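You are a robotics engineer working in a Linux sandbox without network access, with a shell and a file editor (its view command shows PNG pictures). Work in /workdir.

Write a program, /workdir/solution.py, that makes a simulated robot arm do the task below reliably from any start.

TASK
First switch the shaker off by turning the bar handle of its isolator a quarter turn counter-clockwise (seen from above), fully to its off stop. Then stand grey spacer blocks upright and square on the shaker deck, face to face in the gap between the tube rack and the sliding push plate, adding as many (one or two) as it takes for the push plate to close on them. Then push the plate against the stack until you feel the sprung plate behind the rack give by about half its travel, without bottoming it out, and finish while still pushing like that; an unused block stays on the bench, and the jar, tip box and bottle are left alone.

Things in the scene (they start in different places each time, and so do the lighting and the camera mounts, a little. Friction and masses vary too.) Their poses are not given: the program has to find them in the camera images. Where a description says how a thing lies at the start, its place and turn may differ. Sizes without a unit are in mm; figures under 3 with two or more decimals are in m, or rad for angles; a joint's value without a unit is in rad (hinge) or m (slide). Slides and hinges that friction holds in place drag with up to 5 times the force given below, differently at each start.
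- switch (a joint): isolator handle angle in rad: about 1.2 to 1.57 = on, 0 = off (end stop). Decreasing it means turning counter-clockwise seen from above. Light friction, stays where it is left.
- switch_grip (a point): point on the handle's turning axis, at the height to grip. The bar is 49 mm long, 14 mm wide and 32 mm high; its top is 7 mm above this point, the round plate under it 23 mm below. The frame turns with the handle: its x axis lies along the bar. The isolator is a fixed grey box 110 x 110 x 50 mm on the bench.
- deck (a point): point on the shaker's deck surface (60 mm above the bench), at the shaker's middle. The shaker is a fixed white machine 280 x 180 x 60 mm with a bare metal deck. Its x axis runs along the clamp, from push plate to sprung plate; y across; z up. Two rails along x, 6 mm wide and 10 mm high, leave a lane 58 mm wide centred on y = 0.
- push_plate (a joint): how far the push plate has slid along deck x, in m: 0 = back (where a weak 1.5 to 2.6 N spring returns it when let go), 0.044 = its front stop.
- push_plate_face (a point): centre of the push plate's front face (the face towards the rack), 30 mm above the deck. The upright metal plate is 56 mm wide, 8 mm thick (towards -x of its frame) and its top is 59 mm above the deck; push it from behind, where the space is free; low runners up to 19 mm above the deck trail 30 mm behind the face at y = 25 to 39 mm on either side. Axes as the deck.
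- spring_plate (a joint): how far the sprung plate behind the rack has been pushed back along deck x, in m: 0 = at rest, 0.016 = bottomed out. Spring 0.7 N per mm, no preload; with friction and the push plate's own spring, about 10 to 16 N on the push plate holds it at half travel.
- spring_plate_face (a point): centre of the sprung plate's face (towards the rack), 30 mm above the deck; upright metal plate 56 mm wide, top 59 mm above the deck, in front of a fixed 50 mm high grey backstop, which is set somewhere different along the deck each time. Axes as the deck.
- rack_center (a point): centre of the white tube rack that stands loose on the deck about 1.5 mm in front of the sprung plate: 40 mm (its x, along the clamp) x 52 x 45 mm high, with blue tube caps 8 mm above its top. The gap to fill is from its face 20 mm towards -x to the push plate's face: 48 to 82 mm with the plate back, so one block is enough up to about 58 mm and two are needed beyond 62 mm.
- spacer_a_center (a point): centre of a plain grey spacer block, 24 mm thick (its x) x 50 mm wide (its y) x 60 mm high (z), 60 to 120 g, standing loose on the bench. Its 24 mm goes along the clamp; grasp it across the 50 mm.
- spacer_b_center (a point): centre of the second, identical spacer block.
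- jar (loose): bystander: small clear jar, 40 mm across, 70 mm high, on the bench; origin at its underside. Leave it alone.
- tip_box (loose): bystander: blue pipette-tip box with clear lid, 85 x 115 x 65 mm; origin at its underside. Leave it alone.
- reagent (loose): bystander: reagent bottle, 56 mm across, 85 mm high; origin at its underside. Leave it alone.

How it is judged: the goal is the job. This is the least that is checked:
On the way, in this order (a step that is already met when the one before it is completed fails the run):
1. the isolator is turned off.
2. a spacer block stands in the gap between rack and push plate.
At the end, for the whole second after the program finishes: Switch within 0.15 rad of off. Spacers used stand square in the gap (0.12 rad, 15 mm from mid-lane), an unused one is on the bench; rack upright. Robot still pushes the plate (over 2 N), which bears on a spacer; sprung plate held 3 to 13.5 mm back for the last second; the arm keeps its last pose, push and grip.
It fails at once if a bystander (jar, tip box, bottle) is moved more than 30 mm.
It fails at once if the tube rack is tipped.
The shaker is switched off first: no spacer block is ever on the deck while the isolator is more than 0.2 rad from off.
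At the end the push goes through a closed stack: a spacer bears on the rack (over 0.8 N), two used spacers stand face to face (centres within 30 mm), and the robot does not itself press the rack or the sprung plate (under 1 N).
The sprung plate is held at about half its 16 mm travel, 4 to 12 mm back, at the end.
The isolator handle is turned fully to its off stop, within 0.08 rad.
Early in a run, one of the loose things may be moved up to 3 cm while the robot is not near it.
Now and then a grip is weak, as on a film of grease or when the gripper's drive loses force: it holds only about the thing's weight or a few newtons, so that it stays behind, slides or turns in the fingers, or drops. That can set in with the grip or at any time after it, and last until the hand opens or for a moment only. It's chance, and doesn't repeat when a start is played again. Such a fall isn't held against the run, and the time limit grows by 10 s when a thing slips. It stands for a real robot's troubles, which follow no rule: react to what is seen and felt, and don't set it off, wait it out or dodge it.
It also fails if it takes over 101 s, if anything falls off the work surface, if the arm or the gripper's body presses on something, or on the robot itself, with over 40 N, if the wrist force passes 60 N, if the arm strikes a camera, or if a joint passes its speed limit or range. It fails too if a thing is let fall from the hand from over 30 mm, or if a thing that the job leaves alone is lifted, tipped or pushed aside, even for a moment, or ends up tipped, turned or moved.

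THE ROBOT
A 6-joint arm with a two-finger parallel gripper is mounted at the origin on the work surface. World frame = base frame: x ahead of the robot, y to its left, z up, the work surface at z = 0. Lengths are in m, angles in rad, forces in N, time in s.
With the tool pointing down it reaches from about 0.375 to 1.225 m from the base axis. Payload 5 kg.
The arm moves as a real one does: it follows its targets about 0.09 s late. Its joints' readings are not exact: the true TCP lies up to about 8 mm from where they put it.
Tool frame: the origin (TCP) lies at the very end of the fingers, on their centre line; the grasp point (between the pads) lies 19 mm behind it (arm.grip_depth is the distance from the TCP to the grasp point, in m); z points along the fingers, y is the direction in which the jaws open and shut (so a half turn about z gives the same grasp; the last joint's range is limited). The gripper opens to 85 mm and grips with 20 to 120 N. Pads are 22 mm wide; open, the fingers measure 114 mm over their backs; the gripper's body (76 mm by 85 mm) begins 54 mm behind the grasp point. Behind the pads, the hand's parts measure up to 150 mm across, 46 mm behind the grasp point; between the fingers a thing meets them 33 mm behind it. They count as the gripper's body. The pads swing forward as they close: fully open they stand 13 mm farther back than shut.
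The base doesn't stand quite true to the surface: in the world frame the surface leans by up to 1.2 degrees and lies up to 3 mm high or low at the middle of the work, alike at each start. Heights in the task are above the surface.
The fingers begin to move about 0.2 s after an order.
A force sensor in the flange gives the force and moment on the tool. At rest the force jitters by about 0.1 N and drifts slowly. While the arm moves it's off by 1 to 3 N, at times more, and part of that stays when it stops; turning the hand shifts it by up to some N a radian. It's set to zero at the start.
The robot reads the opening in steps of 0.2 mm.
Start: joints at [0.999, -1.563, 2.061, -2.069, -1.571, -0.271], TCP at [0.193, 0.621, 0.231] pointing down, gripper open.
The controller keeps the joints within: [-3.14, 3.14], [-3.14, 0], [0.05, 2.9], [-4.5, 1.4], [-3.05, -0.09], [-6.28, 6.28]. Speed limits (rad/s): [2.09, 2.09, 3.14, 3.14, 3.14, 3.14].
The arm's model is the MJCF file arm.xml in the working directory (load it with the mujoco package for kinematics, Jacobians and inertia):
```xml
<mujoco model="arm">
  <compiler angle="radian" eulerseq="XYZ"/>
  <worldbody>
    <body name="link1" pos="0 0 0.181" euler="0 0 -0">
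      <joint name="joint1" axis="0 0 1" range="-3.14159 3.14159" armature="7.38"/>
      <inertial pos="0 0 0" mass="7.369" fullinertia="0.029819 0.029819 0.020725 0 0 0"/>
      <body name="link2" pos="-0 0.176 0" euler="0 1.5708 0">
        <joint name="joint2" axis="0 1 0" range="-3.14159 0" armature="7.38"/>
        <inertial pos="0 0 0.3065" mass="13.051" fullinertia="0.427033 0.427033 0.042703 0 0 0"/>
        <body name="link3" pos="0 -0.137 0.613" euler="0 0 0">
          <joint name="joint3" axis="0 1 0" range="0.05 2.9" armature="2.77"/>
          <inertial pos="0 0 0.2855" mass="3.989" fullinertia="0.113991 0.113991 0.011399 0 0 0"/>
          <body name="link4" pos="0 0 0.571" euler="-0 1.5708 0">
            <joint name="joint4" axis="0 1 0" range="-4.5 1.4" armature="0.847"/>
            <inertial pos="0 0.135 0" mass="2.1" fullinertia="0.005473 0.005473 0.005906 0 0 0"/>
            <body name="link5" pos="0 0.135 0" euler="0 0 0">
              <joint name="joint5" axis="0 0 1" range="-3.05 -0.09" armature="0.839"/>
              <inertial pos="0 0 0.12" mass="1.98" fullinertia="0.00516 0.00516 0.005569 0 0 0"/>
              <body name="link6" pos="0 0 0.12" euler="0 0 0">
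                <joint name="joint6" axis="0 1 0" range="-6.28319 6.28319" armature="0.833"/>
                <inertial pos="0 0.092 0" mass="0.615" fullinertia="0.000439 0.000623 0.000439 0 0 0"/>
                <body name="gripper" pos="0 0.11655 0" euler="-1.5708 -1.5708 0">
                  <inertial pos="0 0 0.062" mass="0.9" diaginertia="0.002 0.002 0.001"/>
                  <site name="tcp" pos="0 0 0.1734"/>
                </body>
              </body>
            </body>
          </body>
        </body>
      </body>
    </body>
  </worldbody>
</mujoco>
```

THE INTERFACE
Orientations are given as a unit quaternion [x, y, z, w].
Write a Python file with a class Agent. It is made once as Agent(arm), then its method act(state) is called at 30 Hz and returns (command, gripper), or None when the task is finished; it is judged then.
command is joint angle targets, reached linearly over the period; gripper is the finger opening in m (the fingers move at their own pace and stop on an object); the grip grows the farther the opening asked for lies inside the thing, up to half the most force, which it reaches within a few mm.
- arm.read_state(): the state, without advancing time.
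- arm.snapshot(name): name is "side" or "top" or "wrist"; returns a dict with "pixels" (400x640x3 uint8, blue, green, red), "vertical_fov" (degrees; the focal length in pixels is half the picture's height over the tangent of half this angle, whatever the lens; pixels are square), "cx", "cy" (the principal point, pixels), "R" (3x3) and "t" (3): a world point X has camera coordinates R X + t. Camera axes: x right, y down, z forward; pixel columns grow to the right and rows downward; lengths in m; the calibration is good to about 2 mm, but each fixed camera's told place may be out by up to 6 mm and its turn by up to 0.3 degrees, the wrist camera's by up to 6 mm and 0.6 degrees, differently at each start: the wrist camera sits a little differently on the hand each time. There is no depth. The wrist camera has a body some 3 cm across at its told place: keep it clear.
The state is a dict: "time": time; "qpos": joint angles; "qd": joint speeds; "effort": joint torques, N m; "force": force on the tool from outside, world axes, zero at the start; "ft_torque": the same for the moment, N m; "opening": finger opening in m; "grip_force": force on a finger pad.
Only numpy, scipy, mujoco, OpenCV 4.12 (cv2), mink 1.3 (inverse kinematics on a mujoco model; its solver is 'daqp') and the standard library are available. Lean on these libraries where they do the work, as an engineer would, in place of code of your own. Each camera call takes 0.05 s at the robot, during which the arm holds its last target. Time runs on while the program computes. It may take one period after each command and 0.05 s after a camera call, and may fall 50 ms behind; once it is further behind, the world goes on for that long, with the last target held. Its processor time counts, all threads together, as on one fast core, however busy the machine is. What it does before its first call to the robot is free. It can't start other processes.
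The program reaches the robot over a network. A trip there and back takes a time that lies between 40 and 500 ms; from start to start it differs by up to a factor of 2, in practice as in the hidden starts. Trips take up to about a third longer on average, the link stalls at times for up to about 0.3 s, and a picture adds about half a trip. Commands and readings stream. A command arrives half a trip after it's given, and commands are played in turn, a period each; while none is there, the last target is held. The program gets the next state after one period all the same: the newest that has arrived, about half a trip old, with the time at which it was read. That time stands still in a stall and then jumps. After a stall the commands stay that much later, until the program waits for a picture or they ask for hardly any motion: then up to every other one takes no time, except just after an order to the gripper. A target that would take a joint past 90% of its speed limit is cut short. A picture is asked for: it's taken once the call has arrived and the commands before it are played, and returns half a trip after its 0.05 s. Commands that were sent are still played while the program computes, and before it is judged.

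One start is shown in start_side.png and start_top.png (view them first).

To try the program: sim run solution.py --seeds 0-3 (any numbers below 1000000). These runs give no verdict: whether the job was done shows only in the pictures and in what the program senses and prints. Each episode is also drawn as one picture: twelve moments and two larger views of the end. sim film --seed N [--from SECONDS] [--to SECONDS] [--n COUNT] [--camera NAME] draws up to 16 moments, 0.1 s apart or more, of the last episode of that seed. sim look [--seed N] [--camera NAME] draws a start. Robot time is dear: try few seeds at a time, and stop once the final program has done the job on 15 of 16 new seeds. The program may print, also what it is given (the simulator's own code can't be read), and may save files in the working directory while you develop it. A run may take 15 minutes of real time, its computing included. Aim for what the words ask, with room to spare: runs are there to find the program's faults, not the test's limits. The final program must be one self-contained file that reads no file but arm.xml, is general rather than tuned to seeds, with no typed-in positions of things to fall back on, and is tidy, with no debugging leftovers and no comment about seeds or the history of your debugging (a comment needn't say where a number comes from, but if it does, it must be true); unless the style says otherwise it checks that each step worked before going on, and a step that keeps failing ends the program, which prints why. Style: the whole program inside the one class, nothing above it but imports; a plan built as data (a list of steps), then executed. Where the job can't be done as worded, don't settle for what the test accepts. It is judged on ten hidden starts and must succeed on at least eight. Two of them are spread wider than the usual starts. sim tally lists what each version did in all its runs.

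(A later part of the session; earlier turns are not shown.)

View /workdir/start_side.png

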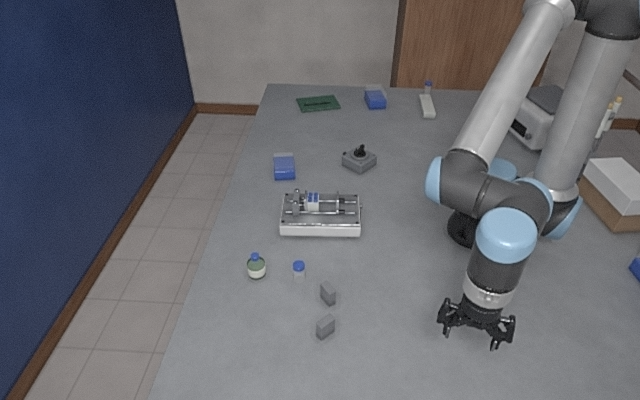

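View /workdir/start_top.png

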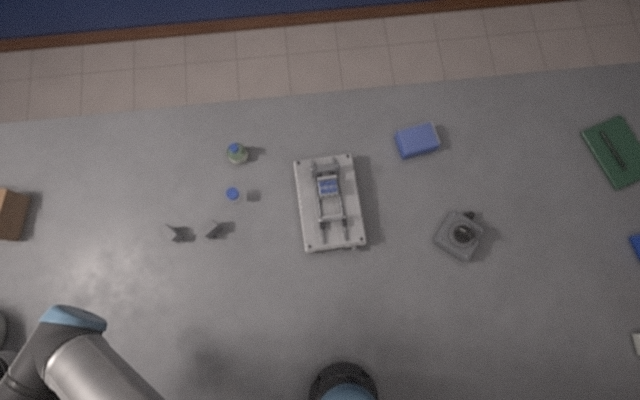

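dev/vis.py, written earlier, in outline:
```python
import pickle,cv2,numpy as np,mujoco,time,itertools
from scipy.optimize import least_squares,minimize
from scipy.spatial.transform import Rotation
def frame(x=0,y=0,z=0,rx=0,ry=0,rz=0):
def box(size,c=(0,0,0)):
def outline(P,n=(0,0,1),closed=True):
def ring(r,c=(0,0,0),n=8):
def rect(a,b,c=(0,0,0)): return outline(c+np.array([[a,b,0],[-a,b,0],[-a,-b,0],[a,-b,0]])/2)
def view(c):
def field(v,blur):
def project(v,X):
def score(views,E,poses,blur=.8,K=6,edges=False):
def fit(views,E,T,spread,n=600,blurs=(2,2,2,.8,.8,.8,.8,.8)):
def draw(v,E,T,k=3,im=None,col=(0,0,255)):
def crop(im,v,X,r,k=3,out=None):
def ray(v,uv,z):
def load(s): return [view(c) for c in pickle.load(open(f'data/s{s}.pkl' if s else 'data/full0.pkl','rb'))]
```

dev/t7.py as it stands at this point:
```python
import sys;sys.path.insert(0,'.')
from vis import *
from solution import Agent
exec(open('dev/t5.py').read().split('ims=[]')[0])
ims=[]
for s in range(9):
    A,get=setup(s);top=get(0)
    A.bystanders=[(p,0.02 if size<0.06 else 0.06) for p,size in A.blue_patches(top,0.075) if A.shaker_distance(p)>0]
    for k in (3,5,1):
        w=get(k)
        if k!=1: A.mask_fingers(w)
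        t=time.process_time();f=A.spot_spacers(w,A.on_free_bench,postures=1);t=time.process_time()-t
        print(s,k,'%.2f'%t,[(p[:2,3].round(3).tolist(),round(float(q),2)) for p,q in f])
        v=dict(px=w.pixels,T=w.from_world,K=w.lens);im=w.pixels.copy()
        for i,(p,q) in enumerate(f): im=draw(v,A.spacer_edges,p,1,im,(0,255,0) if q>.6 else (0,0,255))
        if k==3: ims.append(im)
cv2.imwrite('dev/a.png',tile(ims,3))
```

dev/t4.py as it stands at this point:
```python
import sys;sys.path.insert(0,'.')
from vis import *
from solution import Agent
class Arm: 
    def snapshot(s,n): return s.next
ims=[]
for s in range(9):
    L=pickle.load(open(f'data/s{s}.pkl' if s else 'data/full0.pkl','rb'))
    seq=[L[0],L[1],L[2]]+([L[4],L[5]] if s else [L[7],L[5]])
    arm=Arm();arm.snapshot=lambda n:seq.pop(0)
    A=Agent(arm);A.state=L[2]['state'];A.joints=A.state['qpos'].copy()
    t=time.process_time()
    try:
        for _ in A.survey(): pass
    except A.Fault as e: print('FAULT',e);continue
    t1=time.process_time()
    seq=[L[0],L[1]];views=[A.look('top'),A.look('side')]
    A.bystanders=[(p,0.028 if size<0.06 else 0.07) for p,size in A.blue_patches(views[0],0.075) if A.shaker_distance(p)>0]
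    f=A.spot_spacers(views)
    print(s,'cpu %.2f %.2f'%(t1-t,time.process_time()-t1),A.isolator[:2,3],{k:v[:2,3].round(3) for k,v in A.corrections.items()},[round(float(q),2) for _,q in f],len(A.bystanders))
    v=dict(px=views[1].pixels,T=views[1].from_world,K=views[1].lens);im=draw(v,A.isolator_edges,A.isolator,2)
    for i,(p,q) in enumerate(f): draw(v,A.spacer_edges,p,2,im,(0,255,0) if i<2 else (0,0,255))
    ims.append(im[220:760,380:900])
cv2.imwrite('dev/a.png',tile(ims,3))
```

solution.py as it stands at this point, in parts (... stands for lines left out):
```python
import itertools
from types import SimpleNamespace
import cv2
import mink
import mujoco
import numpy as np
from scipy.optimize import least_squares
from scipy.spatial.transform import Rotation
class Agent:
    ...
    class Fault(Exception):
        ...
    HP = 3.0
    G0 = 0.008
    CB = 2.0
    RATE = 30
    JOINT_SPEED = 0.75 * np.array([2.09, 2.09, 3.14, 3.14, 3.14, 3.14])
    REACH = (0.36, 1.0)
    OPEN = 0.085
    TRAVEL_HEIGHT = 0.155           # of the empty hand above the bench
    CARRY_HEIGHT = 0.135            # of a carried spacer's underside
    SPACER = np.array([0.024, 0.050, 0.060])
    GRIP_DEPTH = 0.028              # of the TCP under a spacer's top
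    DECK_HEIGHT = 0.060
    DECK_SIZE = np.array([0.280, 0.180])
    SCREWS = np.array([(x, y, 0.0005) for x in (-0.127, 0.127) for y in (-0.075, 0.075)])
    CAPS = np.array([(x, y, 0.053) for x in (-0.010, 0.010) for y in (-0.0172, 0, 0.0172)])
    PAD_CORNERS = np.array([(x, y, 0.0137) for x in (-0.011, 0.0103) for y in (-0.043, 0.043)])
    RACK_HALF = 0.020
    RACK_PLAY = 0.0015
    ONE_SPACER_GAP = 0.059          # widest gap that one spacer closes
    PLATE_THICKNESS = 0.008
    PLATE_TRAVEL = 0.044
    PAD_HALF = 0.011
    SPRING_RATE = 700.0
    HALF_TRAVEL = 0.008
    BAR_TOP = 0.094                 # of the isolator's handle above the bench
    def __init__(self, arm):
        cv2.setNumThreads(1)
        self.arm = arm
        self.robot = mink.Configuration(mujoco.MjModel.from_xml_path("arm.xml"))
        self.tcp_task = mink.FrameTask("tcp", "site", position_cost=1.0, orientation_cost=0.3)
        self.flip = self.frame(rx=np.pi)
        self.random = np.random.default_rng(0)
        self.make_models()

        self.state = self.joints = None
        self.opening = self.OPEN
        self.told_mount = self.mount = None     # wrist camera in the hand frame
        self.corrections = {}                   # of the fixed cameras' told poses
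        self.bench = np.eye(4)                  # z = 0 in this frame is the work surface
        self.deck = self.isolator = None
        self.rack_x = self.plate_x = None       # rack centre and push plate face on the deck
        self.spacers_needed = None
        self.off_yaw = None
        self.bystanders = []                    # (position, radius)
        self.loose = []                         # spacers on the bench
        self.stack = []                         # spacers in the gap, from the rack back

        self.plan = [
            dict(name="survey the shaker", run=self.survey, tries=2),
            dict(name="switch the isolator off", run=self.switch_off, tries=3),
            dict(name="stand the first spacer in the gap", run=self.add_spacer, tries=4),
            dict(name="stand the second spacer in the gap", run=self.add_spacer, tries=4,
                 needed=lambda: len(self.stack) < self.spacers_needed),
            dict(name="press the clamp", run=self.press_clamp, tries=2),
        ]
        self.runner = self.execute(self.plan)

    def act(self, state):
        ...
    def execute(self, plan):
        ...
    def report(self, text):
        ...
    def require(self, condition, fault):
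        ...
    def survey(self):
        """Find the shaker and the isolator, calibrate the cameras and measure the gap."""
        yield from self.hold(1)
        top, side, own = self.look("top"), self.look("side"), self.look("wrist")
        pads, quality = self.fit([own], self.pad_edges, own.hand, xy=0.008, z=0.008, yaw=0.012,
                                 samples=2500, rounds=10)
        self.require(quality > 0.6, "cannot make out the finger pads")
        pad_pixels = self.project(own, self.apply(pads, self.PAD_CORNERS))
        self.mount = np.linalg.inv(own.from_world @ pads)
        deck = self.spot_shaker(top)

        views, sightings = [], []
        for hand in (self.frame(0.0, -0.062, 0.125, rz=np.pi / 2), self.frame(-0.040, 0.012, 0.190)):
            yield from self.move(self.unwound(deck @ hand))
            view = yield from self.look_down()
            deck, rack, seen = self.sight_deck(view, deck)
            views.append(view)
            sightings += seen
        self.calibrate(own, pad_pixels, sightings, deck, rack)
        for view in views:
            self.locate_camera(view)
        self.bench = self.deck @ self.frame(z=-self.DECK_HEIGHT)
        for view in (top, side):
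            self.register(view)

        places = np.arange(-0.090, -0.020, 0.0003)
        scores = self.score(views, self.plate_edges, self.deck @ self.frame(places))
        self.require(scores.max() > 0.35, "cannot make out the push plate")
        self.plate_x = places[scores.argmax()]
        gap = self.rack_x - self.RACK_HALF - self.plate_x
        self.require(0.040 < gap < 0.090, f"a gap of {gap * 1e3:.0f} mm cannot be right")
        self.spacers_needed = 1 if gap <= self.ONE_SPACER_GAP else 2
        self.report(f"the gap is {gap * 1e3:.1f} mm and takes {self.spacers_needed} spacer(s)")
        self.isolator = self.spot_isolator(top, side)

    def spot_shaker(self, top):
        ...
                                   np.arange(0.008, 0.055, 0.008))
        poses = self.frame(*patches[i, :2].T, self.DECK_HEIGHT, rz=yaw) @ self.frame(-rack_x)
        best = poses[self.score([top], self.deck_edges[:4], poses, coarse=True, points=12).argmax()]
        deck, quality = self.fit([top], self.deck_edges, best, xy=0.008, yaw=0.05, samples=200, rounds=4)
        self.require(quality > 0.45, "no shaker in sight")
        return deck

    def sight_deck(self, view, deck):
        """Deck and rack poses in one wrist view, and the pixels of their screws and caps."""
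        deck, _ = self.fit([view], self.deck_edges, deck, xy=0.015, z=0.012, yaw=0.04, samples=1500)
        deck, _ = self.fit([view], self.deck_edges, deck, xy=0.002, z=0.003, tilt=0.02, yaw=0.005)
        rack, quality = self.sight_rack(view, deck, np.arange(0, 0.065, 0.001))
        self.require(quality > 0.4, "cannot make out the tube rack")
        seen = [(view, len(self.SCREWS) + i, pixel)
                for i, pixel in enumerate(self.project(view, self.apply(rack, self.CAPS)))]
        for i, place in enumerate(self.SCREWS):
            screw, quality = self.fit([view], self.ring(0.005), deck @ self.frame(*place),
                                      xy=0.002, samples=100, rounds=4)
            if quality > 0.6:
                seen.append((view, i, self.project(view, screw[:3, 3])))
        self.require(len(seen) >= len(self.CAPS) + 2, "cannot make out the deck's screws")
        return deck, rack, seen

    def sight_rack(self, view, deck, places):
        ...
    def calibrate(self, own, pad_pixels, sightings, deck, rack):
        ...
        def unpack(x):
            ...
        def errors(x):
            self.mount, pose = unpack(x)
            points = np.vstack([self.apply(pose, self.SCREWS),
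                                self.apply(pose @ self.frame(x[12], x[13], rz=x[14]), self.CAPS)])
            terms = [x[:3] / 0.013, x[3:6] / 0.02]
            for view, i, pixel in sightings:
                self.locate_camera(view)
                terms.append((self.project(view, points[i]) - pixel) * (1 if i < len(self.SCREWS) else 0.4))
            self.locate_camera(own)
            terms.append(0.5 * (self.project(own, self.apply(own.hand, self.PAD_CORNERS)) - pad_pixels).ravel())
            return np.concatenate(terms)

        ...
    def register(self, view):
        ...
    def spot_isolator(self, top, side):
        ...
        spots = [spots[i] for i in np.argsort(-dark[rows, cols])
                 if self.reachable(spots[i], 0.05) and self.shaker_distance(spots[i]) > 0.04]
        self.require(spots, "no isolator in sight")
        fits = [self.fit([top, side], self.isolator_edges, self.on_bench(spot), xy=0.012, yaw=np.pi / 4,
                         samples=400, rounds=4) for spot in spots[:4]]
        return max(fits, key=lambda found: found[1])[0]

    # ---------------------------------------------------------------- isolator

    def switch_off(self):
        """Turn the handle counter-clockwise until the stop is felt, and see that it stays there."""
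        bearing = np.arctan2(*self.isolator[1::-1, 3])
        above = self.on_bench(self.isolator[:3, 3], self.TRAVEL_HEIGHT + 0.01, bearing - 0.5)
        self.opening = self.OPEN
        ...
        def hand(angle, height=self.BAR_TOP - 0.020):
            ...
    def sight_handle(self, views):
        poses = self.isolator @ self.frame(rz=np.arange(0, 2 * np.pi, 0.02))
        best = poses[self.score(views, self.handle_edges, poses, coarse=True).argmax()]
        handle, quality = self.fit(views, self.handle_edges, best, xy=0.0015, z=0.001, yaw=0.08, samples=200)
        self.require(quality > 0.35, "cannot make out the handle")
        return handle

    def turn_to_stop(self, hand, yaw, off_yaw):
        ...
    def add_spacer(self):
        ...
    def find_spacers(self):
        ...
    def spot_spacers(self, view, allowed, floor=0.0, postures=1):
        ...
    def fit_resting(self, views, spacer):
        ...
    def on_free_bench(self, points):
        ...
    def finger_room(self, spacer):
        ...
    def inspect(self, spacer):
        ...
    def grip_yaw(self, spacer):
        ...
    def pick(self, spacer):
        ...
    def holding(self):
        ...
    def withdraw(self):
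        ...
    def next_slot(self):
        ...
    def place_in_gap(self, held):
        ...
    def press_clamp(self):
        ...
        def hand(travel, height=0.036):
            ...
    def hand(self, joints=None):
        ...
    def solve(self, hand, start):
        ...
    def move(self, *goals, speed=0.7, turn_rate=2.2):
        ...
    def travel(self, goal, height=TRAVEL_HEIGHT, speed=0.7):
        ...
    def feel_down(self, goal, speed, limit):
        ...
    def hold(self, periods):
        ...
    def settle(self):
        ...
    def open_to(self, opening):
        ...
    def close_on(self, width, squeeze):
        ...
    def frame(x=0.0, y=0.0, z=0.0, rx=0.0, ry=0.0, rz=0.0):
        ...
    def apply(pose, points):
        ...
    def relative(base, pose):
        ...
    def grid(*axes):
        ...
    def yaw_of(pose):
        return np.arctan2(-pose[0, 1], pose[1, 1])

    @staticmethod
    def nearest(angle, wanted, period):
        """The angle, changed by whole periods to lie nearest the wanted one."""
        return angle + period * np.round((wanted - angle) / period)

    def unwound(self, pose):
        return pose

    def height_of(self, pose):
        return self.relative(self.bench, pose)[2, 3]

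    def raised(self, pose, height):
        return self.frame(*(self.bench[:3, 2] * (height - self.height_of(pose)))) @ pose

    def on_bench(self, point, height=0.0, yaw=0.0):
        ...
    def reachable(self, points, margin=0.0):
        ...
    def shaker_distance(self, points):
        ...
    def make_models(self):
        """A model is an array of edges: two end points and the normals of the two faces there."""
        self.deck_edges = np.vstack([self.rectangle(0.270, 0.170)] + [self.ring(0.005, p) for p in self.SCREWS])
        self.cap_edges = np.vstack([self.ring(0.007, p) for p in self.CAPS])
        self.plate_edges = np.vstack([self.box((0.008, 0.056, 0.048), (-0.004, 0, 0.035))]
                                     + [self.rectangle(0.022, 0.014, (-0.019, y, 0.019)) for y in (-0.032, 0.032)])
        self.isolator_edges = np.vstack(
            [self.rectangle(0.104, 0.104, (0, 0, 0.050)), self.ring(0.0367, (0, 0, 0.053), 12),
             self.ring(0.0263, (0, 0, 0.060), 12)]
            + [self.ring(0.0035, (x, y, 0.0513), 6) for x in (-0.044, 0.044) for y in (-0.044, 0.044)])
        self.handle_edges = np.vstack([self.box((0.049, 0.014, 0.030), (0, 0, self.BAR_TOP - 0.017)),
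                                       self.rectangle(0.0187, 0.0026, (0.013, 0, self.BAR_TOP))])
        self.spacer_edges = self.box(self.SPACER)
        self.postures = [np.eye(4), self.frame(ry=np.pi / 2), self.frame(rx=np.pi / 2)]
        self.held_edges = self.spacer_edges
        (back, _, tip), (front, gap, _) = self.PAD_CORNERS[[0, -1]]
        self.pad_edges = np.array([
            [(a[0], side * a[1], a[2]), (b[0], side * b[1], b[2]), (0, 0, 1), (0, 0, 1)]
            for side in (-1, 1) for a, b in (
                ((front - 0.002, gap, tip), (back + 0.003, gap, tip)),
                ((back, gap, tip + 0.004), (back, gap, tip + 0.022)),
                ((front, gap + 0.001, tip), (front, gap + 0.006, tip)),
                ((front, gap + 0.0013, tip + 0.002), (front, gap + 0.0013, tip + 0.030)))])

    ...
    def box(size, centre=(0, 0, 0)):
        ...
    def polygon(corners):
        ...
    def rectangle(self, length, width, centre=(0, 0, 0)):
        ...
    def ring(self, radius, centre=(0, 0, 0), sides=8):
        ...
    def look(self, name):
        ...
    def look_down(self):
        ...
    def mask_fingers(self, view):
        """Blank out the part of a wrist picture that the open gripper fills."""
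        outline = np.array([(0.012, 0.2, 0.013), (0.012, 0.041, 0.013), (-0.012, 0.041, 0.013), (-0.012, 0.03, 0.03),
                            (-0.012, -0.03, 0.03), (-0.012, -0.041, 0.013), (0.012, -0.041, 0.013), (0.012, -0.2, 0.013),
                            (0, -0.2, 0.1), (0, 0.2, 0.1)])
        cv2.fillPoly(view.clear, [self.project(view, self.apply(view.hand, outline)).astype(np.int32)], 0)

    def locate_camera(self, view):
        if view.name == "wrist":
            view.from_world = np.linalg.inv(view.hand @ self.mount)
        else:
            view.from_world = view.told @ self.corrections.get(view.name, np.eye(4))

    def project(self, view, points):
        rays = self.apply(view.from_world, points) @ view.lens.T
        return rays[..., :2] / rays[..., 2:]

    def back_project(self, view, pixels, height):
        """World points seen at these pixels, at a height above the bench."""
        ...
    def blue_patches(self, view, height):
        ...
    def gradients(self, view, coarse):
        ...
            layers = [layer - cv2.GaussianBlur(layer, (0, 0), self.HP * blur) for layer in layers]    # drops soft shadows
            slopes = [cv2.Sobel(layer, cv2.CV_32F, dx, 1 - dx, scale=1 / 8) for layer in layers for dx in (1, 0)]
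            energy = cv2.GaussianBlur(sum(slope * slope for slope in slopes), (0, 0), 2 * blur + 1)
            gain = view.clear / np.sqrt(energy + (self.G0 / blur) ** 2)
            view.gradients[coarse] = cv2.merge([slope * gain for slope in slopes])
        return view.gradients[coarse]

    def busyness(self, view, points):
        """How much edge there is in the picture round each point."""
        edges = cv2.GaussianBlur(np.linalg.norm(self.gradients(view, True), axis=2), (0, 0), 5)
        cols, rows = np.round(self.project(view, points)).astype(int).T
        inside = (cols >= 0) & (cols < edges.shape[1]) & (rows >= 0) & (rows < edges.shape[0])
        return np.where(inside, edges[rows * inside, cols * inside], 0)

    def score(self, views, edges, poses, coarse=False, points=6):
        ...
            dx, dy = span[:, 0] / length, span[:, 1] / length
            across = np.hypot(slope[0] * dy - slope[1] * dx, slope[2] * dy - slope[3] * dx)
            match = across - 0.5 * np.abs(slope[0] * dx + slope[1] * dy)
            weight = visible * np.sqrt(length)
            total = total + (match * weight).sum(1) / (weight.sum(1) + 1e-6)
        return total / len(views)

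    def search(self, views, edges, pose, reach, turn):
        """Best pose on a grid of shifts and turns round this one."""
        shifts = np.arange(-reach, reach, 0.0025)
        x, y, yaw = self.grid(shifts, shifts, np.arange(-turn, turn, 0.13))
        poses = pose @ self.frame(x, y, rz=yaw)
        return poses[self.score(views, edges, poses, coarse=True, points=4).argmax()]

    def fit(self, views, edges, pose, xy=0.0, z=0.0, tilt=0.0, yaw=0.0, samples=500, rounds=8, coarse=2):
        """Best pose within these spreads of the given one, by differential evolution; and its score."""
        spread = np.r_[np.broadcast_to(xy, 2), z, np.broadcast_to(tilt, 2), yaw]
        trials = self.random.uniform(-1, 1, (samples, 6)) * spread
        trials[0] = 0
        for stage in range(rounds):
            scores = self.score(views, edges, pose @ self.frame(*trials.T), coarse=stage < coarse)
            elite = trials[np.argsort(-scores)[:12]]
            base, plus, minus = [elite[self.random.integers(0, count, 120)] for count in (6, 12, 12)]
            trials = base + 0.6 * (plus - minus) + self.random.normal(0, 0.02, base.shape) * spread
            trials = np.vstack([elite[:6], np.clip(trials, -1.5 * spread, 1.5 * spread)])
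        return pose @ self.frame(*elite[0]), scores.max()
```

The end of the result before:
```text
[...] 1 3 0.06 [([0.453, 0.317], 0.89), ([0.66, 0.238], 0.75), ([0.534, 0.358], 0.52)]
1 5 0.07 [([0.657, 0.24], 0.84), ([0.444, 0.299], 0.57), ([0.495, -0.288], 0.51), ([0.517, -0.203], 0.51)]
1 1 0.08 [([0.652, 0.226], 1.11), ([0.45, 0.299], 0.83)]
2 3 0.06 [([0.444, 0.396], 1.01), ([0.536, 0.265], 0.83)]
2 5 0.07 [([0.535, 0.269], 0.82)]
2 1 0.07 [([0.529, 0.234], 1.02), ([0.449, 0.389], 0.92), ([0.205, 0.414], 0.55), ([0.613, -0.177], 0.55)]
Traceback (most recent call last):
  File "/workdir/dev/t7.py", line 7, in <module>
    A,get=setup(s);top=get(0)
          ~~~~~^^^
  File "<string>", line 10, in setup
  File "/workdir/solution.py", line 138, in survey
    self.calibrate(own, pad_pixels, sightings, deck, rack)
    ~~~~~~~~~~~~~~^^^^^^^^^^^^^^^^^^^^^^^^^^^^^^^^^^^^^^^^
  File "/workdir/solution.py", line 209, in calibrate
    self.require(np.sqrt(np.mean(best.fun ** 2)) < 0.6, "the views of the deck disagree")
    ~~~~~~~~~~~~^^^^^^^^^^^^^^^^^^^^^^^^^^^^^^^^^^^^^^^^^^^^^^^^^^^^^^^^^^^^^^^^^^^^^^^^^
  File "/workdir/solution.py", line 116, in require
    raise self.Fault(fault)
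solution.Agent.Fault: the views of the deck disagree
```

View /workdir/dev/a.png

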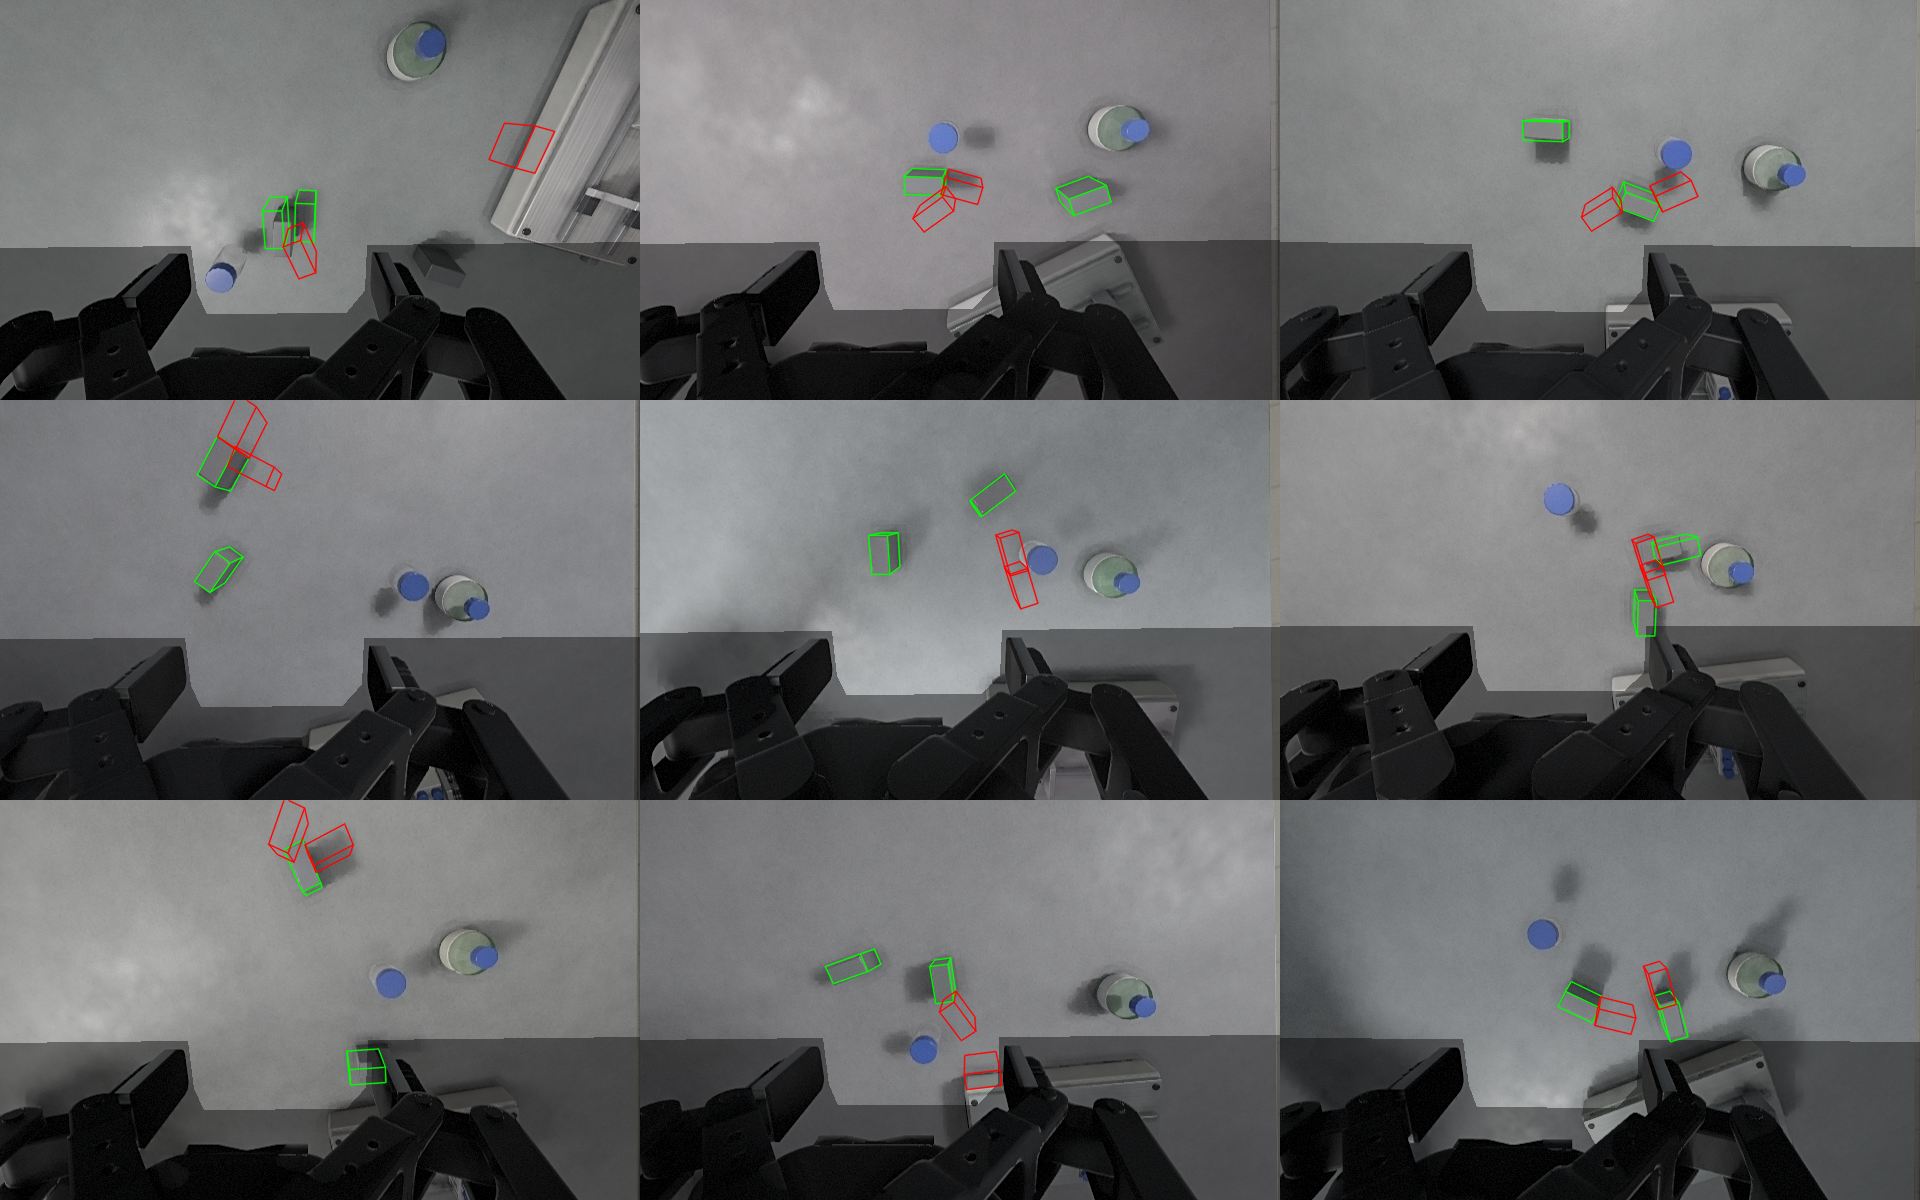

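```bash
cd /workdir; python - <<'E'
s=open('solution.py').read()
def sub(a,b,new):
    global s
    i=s.index(a); j=s.index(b,i); s=s[:i]+new+s[j:]
sub("        deck = self.spot_shaker(top)","        places = np.arange(-0.090",'''        self.deck = self.spot_shaker(top)

        views, sightings = [], []
        for station in (self.frame(0.0, -0.055, 0.135, rz=np.pi / 2), self.frame(-0.045, 0.015, 0.210)):
            yield from self.move(self.deck @ station)
            views.append((yield from self.look_down()))
            sightings += self.sight_landmarks(views[-1])
            self.calibrate(own, pad_pixels, sightings)
        self.bench = self.deck @ self.frame(z=-self.DECK_HEIGHT)

''')
s=s.replace('top, side, own = self.look("top"), self.look("side"), self.look("wrist")','top, own = self.look("top"), self.look("wrist")').replace("spot_isolator(top, side)","spot_isolator(top)")
sub("    def sight_deck","    # ---------------------------------------------------------------- isolator",'''    def sight_landmarks(self, view):
        """(view, index, pixel) for the deck's corner screws and the tube caps after them."""
        seen = []
        shifts = self.frame(*self.grid(*[np.arange(-0.022, 0.022, 0.001)] * 2))
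        for i, place in enumerate(self.SCREWS):
            screw = self.best_of([view], self.screw_edges, self.deck @ self.frame(*place) @ shifts)
            screw, quality = self.fit([view], self.screw_edges, screw, xy=0.001, samples=60, rounds=3, coarse=0)
            if quality > 0.65:
                seen.append((view, i, self.project(view, screw[:3, 3])))
        self.require(len(seen) >= 2, "cannot make out the deck's screws")
        places = self.grid(np.arange(-0.01, 0.07, 0.002), np.arange(-0.02, 0.02, 0.002))
        rack = self.best_of([view], self.cap_edges, self.deck @ self.frame(*places), coarse=True)
        rack, quality = self.fit([view], self.cap_edges, rack, xy=0.002, z=0.008, yaw=0.06, samples=200)
        self.require(quality > 0.4, "cannot make out the tube rack")
        pixels = self.project(view, self.apply(rack, self.CAPS))
        return seen + [(view, i, pixel) for i, pixel in enumerate(pixels, len(self.SCREWS))]

    def sight_rack(self, view, deck, places):
        best = self.best_of([view], self.cap_edges, deck @ self.frame(places), coarse=True)
        return self.fit([view], self.cap_edges, best, xy=0.004, z=0.001, yaw=0.05, samples=200)

    def calibrate(self, own, pad_pixels, sightings):
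        """Bundle adjustment of the wrist camera's mount, the deck and the rack."""
        guess = self.deck

        def errors(x):
            self.mount, self.deck = self.told_mount @ self.frame(*x[:6]), guess @ self.frame(*x[6:12])
            self.rack_x = x[12]
            points = np.vstack([self.apply(self.deck, self.SCREWS),
                                self.apply(self.deck @ self.frame(x[12], x[13], rz=x[14]), self.CAPS)])
            pads = self.project(own, self.apply(own.hand, self.PAD_CORNERS)) - pad_pixels
            marks = [(self.project(view, points[i]) - pixel) * (1 if i < len(self.SCREWS) else 0.4)
                     for view, i, pixel in sightings]
            priors = x[:3] / 0.013, x[3:6] / 0.02, x[9:11] / 0.1, x[13:14] / 0.01
            return np.concatenate([*marks, 0.5 * pads.ravel(), *priors])

        best = least_squares(errors, np.zeros(15), loss="soft_l1", f_scale=0.5, x_scale=0.01, ftol=1e-4)
        self.dbg = errors(best.x)
        self.require(np.percentile(np.abs(errors(best.x)), 90) < 0.7, "the views of the deck disagree")

    def spot_isolator(self, top):
        """Rough isolator pose: the best match to its lid round any dark spot."""
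        grey = cv2.log(top.pixels.astype(np.float32).mean(2) + 20)
        dark = cv2.GaussianBlur(grey, (0, 0), 14) - cv2.GaussianBlur(grey, (0, 0), 4)
        rows, cols = np.nonzero((dark == cv2.dilate(dark, np.ones((15, 15)))) & (dark > 0.04))
        order = np.argsort(-dark[rows, cols])
        spots = self.back_project(top, np.c_[cols, rows][order], 0.07)
        spots = spots[self.reachable(spots, 0.05) & (self.shaker_distance(spots) > 0.04)][:15]
        self.require(len(spots), "no isolator in sight")
        fits = [self.fit([top], self.lid_edges, self.on_bench(spot), xy=0.012, yaw=np.pi / 4, samples=300, rounds=5)
                for spot in spots]
        self.dbg2 = sorted(round(float(q), 2) for _, q in fits)[-3:]
        return max(fits, key=lambda found: found[1])[0]

''')
sub("        self.isolator_edges = np.vstack(","        self.handle_edges",'''        self.lid_edges = np.vstack([self.rectangle(0.104, 0.104, (0, 0, 0.050)),
                                    self.ring(0.0367, (0, 0, 0.053), 12), self.ring(0.0263, (0, 0, 0.060), 12)])
        self.isolator_edges = np.vstack([self.lid_edges] + [self.ring(0.0035, (x, y, 0.0513), 6)
                                                            for x in (-0.044, 0.044) for y in (-0.044, 0.044)])
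''')
s=s.replace("        self.cap_edges =","        self.screw_edges = self.ring(0.005)\n        self.cap_edges =")
sub("    def search(self","    def fit(self",'''    def best_of(self, views, edges, poses, **options):
        return poses[self.score(views, edges, poses, **options).argmax()]

''')
sub("    def locate_camera","    def project",'''    def camera(self, view):
        """Transform from the world to the camera of a view."""
        return np.linalg.inv(view.hand @ self.mount) if view.name == "wrist" else view.told

''')
sub("    def busyness","    def score","")
s=s.replace("        self.locate_camera(view)\n","").replace("np.linalg.inv(own.from_world @ pads)","np.linalg.inv(self.camera(own) @ pads)").replace("view.from_world","self.camera(view)")
s=s.replace("        self.corrections = {}                   # of the fixed cameras' told poses\n","")
s=s.replace("    def unwound(self, pose):\n        return pose\n\n","")
open('solution.py','w').write(s)
E
cat > dev/h.py <<'E'
import sys;sys.path.insert(0,'.')
from vis import *
from solution import Agent
class Arm: pass
def setup(s,r=0):
    L=pickle.load(open(f'data/s{s}.pkl' if s else 'data/full0.pkl','rb'))
    seq=[L[0],L[2]]+([L[4],L[5]] if s else [L[7],L[5]])
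    arm=Arm();arm.snapshot=lambda n:seq.pop(0)
    A=Agent(arm);A.random=np.random.default_rng(r);A.state=L[2]['state'];A.joints=A.state['qpos'].copy();A.report=lambda t:0
    for _ in A.survey(): pass
    def get(i): seq.append(L[i]);return A.look(L[i]['name'])
    return A,get
E
cat > dev/t7.py <<'E'
from h import *
ims=[]
for s in range(9):
    for r in range(3):
        t=time.process_time();A,get=setup(s,r);print(s,'%.2f'%(time.process_time()-t),A.deck[:3,3],A.deck[:2,2],'%.4f %.4f'%(A.rack_x,A.plate_x),A.mount[:3,3],len(A.dbg),np.abs(A.dbg).max().round(2),A.isolator[:2,3],A.dbg2)
    top=get(0)
    A.bystanders=[(p,0.02 if size<0.06 else 0.06) for p,size in A.blue_patches(top,0.075) if A.shaker_distance(p)>0]+[(A.isolator[:3,3],.08)]
    for k in (3,1,0):
        w=get(k)
        if k>1: A.mask_fingers(w)
        t=time.process_time();f=A.spot_spacers(w,A.on_free_bench,postures=1);t=time.process_time()-t
        print('      ',k,'%.2f'%t,[(p[:2,3].round(3).tolist(),round(float(q),2)) for p,q in f])
E
OMP_NUM_THREADS=1 python dev/t7.py
```

```text
0 0.78 [ 0.5812 -0.0255  0.0651] [-0.0209  0.0083] 0.0406 -0.0555 [ 0.071  -0.0187  0.1415] 53 0.33 [ 0.4678 -0.2931] [0.35, 0.44, 0.73]
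0 0.69 [ 0.5818 -0.025   0.0654] [-0.0157  0.0059] 0.0402 -0.0561 [ 0.073  -0.0186  0.1418] 53 0.4 [ 0.4674 -0.2931] [0.38, 0.44, 0.73]
0 0.72 [ 0.5818 -0.0251  0.0654] [-0.0165  0.0062] 0.0403 -0.0561 [ 0.0729 -0.0184  0.1418] 53 0.4 [ 0.4674 -0.2927] [0.35, 0.44, 0.73]
       3 0.06 [([0.467, 0.389], 0.86)]
       1 0.07 [([0.461, 0.392], 1.02), ([0.1, -0.37], 0.68), ([0.675, 0.257], 0.61)]
       0 0.07 [([0.47, 0.387], 1.02), ([0.412, 0.176], 0.69), ([0.98, 0.056], 0.52)]
1 0.67 [0.5745 0.0426 0.0646] [-0.0252  0.0065] 0.0239 -0.0558 [ 0.0693 -0.0247  0.143 ] 53 0.19 [ 0.5013 -0.2425] [0.33, 0.38, 0.98]
1 0.67 [0.5745 0.0426 0.0645] [-0.0254  0.0063] 0.0239 -0.0555 [ 0.0692 -0.0247  0.1429] 53 0.2 [ 0.5012 -0.2425] [0.32, 0.35, 0.98]
1 0.67 [0.5745 0.0425 0.0645] [-0.0251  0.006 ] 0.0238 -0.0558 [ 0.0693 -0.0247  0.1429] 53 0.2 [ 0.5013 -0.2425] [0.33, 0.35, 0.98]
       3 0.05 [([0.456, 0.317], 0.89), ([0.659, 0.238], 0.76), ([0.534, 0.358], 0.51)]
       1 0.07 [([0.649, 0.245], 1.11), ([0.446, 0.319], 0.82)]
       0 0.07 [([0.28, 0.778], 0.64), ([0.641, 0.247], 0.64), ([0.921, 0.106], 0.55), ([0.454, 0.322], 0.47)]
2 0.69 [ 0.5588 -0.0226  0.0649] [-0.0238  0.0095] 0.0339 -0.0552 [ 0.0723 -0.0205  0.1444] 55 0.35 [ 0.3941 -0.4465] [0.43, 0.43, 0.79]
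2 0.68 [ 0.5588 -0.0226  0.065 ] [-0.0238  0.0097] 0.0339 -0.0552 [ 0.0723 -0.0206  0.1445] 55 0.33 [ 0.394  -0.4468] [0.44, 0.48, 0.79]
2 0.64 [ 0.5588 -0.0226  0.065 ] [-0.0237  0.0092] 0.0339 -0.0552 [ 0.0723 -0.0206  0.1444] 55 0.33 [ 0.3942 -0.4467] [0.43, 0.45, 0.79]
       3 0.05 [([0.444, 0.396], 1.01), ([0.536, 0.264], 0.85)]
       1 0.07 [([0.531, 0.25], 1.02), ([0.448, 0.406], 0.92), ([0.203, 0.424], 0.55), ([0.622, -0.159], 0.55)]
       0 0.07 [([0.437, 0.375], 1.09), ([0.515, 0.222], 0.73)]
3 0.59 [ 0.5481 -0.0288  0.0649] [-0.0241  0.012 ] 0.0173 -0.0552 [ 0.0667 -0.0206  0.1413] 53 0.23 [ 0.4791 -0.4301] [0.39, 0.47, 0.82]
3 0.59 [ 0.5481 -0.0289  0.0648] [-0.0232  0.0125] 0.0172 -0.0552 [ 0.0666 -0.0206  0.1413] 53 0.24 [ 0.4793 -0.4299] [0.42, 0.45, 0.82]
3 0.59 [ 0.5481 -0.0289  0.0648] [-0.0241  0.0118] 0.0173 -0.0552 [ 0.0667 -0.0205  0.1413] 53 0.23 [ 0.4791 -0.4303] [0.43, 0.47, 0.82]
       3 0.05 [([0.417, 0.48], 1.19), ([0.364, 0.356], 0.94)]
       1 0.07 [([0.414, 0.474], 1.02), ([0.36, 0.35], 0.95), ([0.123, -0.445], 0.56)]
       0 0.07 [([0.361, 0.351], 0.92), ([0.414, 0.477], 0.92), ([0.649, 0.201], 0.75), ([0.383, -0.11], 0.73)]
4 0.66 [ 0.6003 -0.0016  0.0657] [-0.0266  0.0073] 0.0339 -0.0555 [ 0.0656 -0.0209  0.1486] 53 0.38 [ 0.4501 -0.2659] [0.37, 0.52, 0.79]
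4 0.69 [ 0.6003 -0.0016  0.0656] [-0.0256  0.0072] 0.0339 -0.0555 [ 0.0657 -0.0209  0.1484] 53 0.36 [ 0.4498 -0.266 ] [0.36, 0.52, 0.79]
4 0.71 [ 0.6002 -0.0015  0.0648] [-0.0205  0.0107] 0.0336 -0.0558 [ 0.0654 -0.0206  0.1483] 53 0.58 [ 0.4494 -0.266 ] [0.36, 0.54, 0.79]
       3 0.05 [([0.404, 0.368], 0.86), ([0.565, 0.398], 0.63)]
       1 0.07 [([0.56, 0.402], 1.15), ([0.403, 0.367], 0.98)]
       0 0.07 [([0.555, 0.393], 0.78), ([0.395, 0.363], 0.71), ([0.748, -0.263], 0.61), ([0.289, 0.796], 0.57)]
5 0.64 [0.5921 0.0282 0.0649] [-0.0187  0.0094] 0.0145 -0.0558 [ 0.0634 -0.0198  0.1461] 51 0.4 [ 0.3647 -0.2054] [0.44, 0.47, 0.9]
5 0.63 [0.5922 0.0282 0.0649] [-0.0181  0.0099] 0.0145 -0.0558 [ 0.0635 -0.0199  0.1461] 51 0.39 [ 0.3646 -0.2051] [0.41, 0.46, 0.9]
5 0.62 [0.5923 0.0282 0.0651] [-0.0182  0.0093] 0.0145 -0.0558 [ 0.0632 -0.0201  0.1462] 51 0.42 [ 0.3645 -0.2051] [0.41, 0.45, 0.9]
       3 0.06 [([0.535, 0.238], 0.76), ([0.58, 0.322], 0.75), ([0.492, 0.147], 0.41)]
       1 0.07 [([0.574, 0.327], 0.92), ([0.128, -0.394], 0.62)]
       0 0.07 [([0.283, 0.774], 0.7), ([0.529, 0.236], 0.69), ([0.565, 0.297], 0.66), ([0.703, -0.087], 0.62)]
6 0.69 [ 0.5755 -0.0182  0.0652] [-0.0257  0.0071] 0.0472 -0.0555 [ 0.0668 -0.0196  0.1394] 51 0.35 [ 0.5058 -0.3277] [0.39, 0.39, 0.8]
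6 0.76 [ 0.5755 -0.0182  0.0652] [-0.0262  0.0073] 0.0473 -0.0555 [ 0.0669 -0.0195  0.1395] 51 0.31 [ 0.5067 -0.3278] [0.39, 0.39, 0.79]
6 0.82 [ 0.5754 -0.0182  0.0651] [-0.0261  0.0072] 0.0473 -0.0555 [ 0.0668 -0.0195  0.1394] 51 0.32 [ 0.5069 -0.3275] [0.39, 0.39, 0.79]
       3 0.06 [([0.513, 0.448], 0.98), ([0.541, 0.192], 0.46)]
       1 0.07 [([0.534, 0.174], 1.0), ([0.715, -0.266], 0.77), ([0.543, 0.47], 0.62)]
       0 0.07 [([0.527, 0.166], 0.78), ([0.499, 0.442], 0.73), ([0.284, 0.789], 0.54)]
7 0.63 [0.5814 0.0371 0.065 ] [-0.023   0.0054] 0.0241 -0.0549 [ 0.0664 -0.0233  0.143 ] 53 0.41 [ 0.3812 -0.2793] [0.41, 0.42, 0.72]
7 0.70 [0.5814 0.0371 0.0651] [-0.0214  0.0052] 0.0240 -0.0552 [ 0.0664 -0.0234  0.143 ] 53 0.41 [ 0.38   -0.2787] [0.42, 0.43, 0.71]
7 0.70 [0.5815 0.037  0.0651] [-0.0219  0.0054] 0.0239 -0.0552 [ 0.0663 -0.0234  0.143 ] 53 0.43 [ 0.3824 -0.279 ] [0.42, 0.43, 0.74]
       3 0.06 [([0.473, 0.312], 0.93), ([0.359, 0.362], 0.86), ([0.489, 0.165], 0.54)]
       1 0.07 [([0.355, 0.364], 1.05), ([0.469, 0.315], 0.94), ([0.411, 0.044], 0.86)]
       0 0.07 [([0.353, 0.36], 0.83), ([0.425, 0.299], 0.76), ([0.307, -0.326], 0.72), ([0.36, 0.22], 0.65), ([0.294, 0.338], 0.62)]
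8 0.72 [0.5633 0.0464 0.0645] [-0.0277  0.0049] 0.0427 -0.0552 [ 0.0683 -0.0233  0.1426] 55 0.35 [ 0.3969 -0.3456] [0.39, 0.41, 0.86]
8 0.86 [0.5633 0.0464 0.0644] [-0.0272  0.0049] 0.0427 -0.0552 [ 0.0684 -0.0233  0.1425] 55 0.35 [ 0.3975 -0.3452] [0.41, 0.41, 0.85]
8 1.10 [0.5633 0.0464 0.0645] [-0.0277  0.0045] 0.0427 -0.0552 [ 0.0682 -0.0234  0.1426] 55 0.32 [ 0.3969 -0.3452] [0.39, 0.41, 0.86]
       3 0.06 [([0.461, 0.285], 0.95), ([0.575, 0.236], 0.75)]
       1 0.07 [([0.452, 0.276], 0.95), ([0.549, 0.279], 0.81), ([0.164, 0.371], 0.71)]
       0 0.07 [([0.48, 0.31], 0.97), ([0.552, 0.228], 0.72), ([0.699, -0.292], 0.67)]
```

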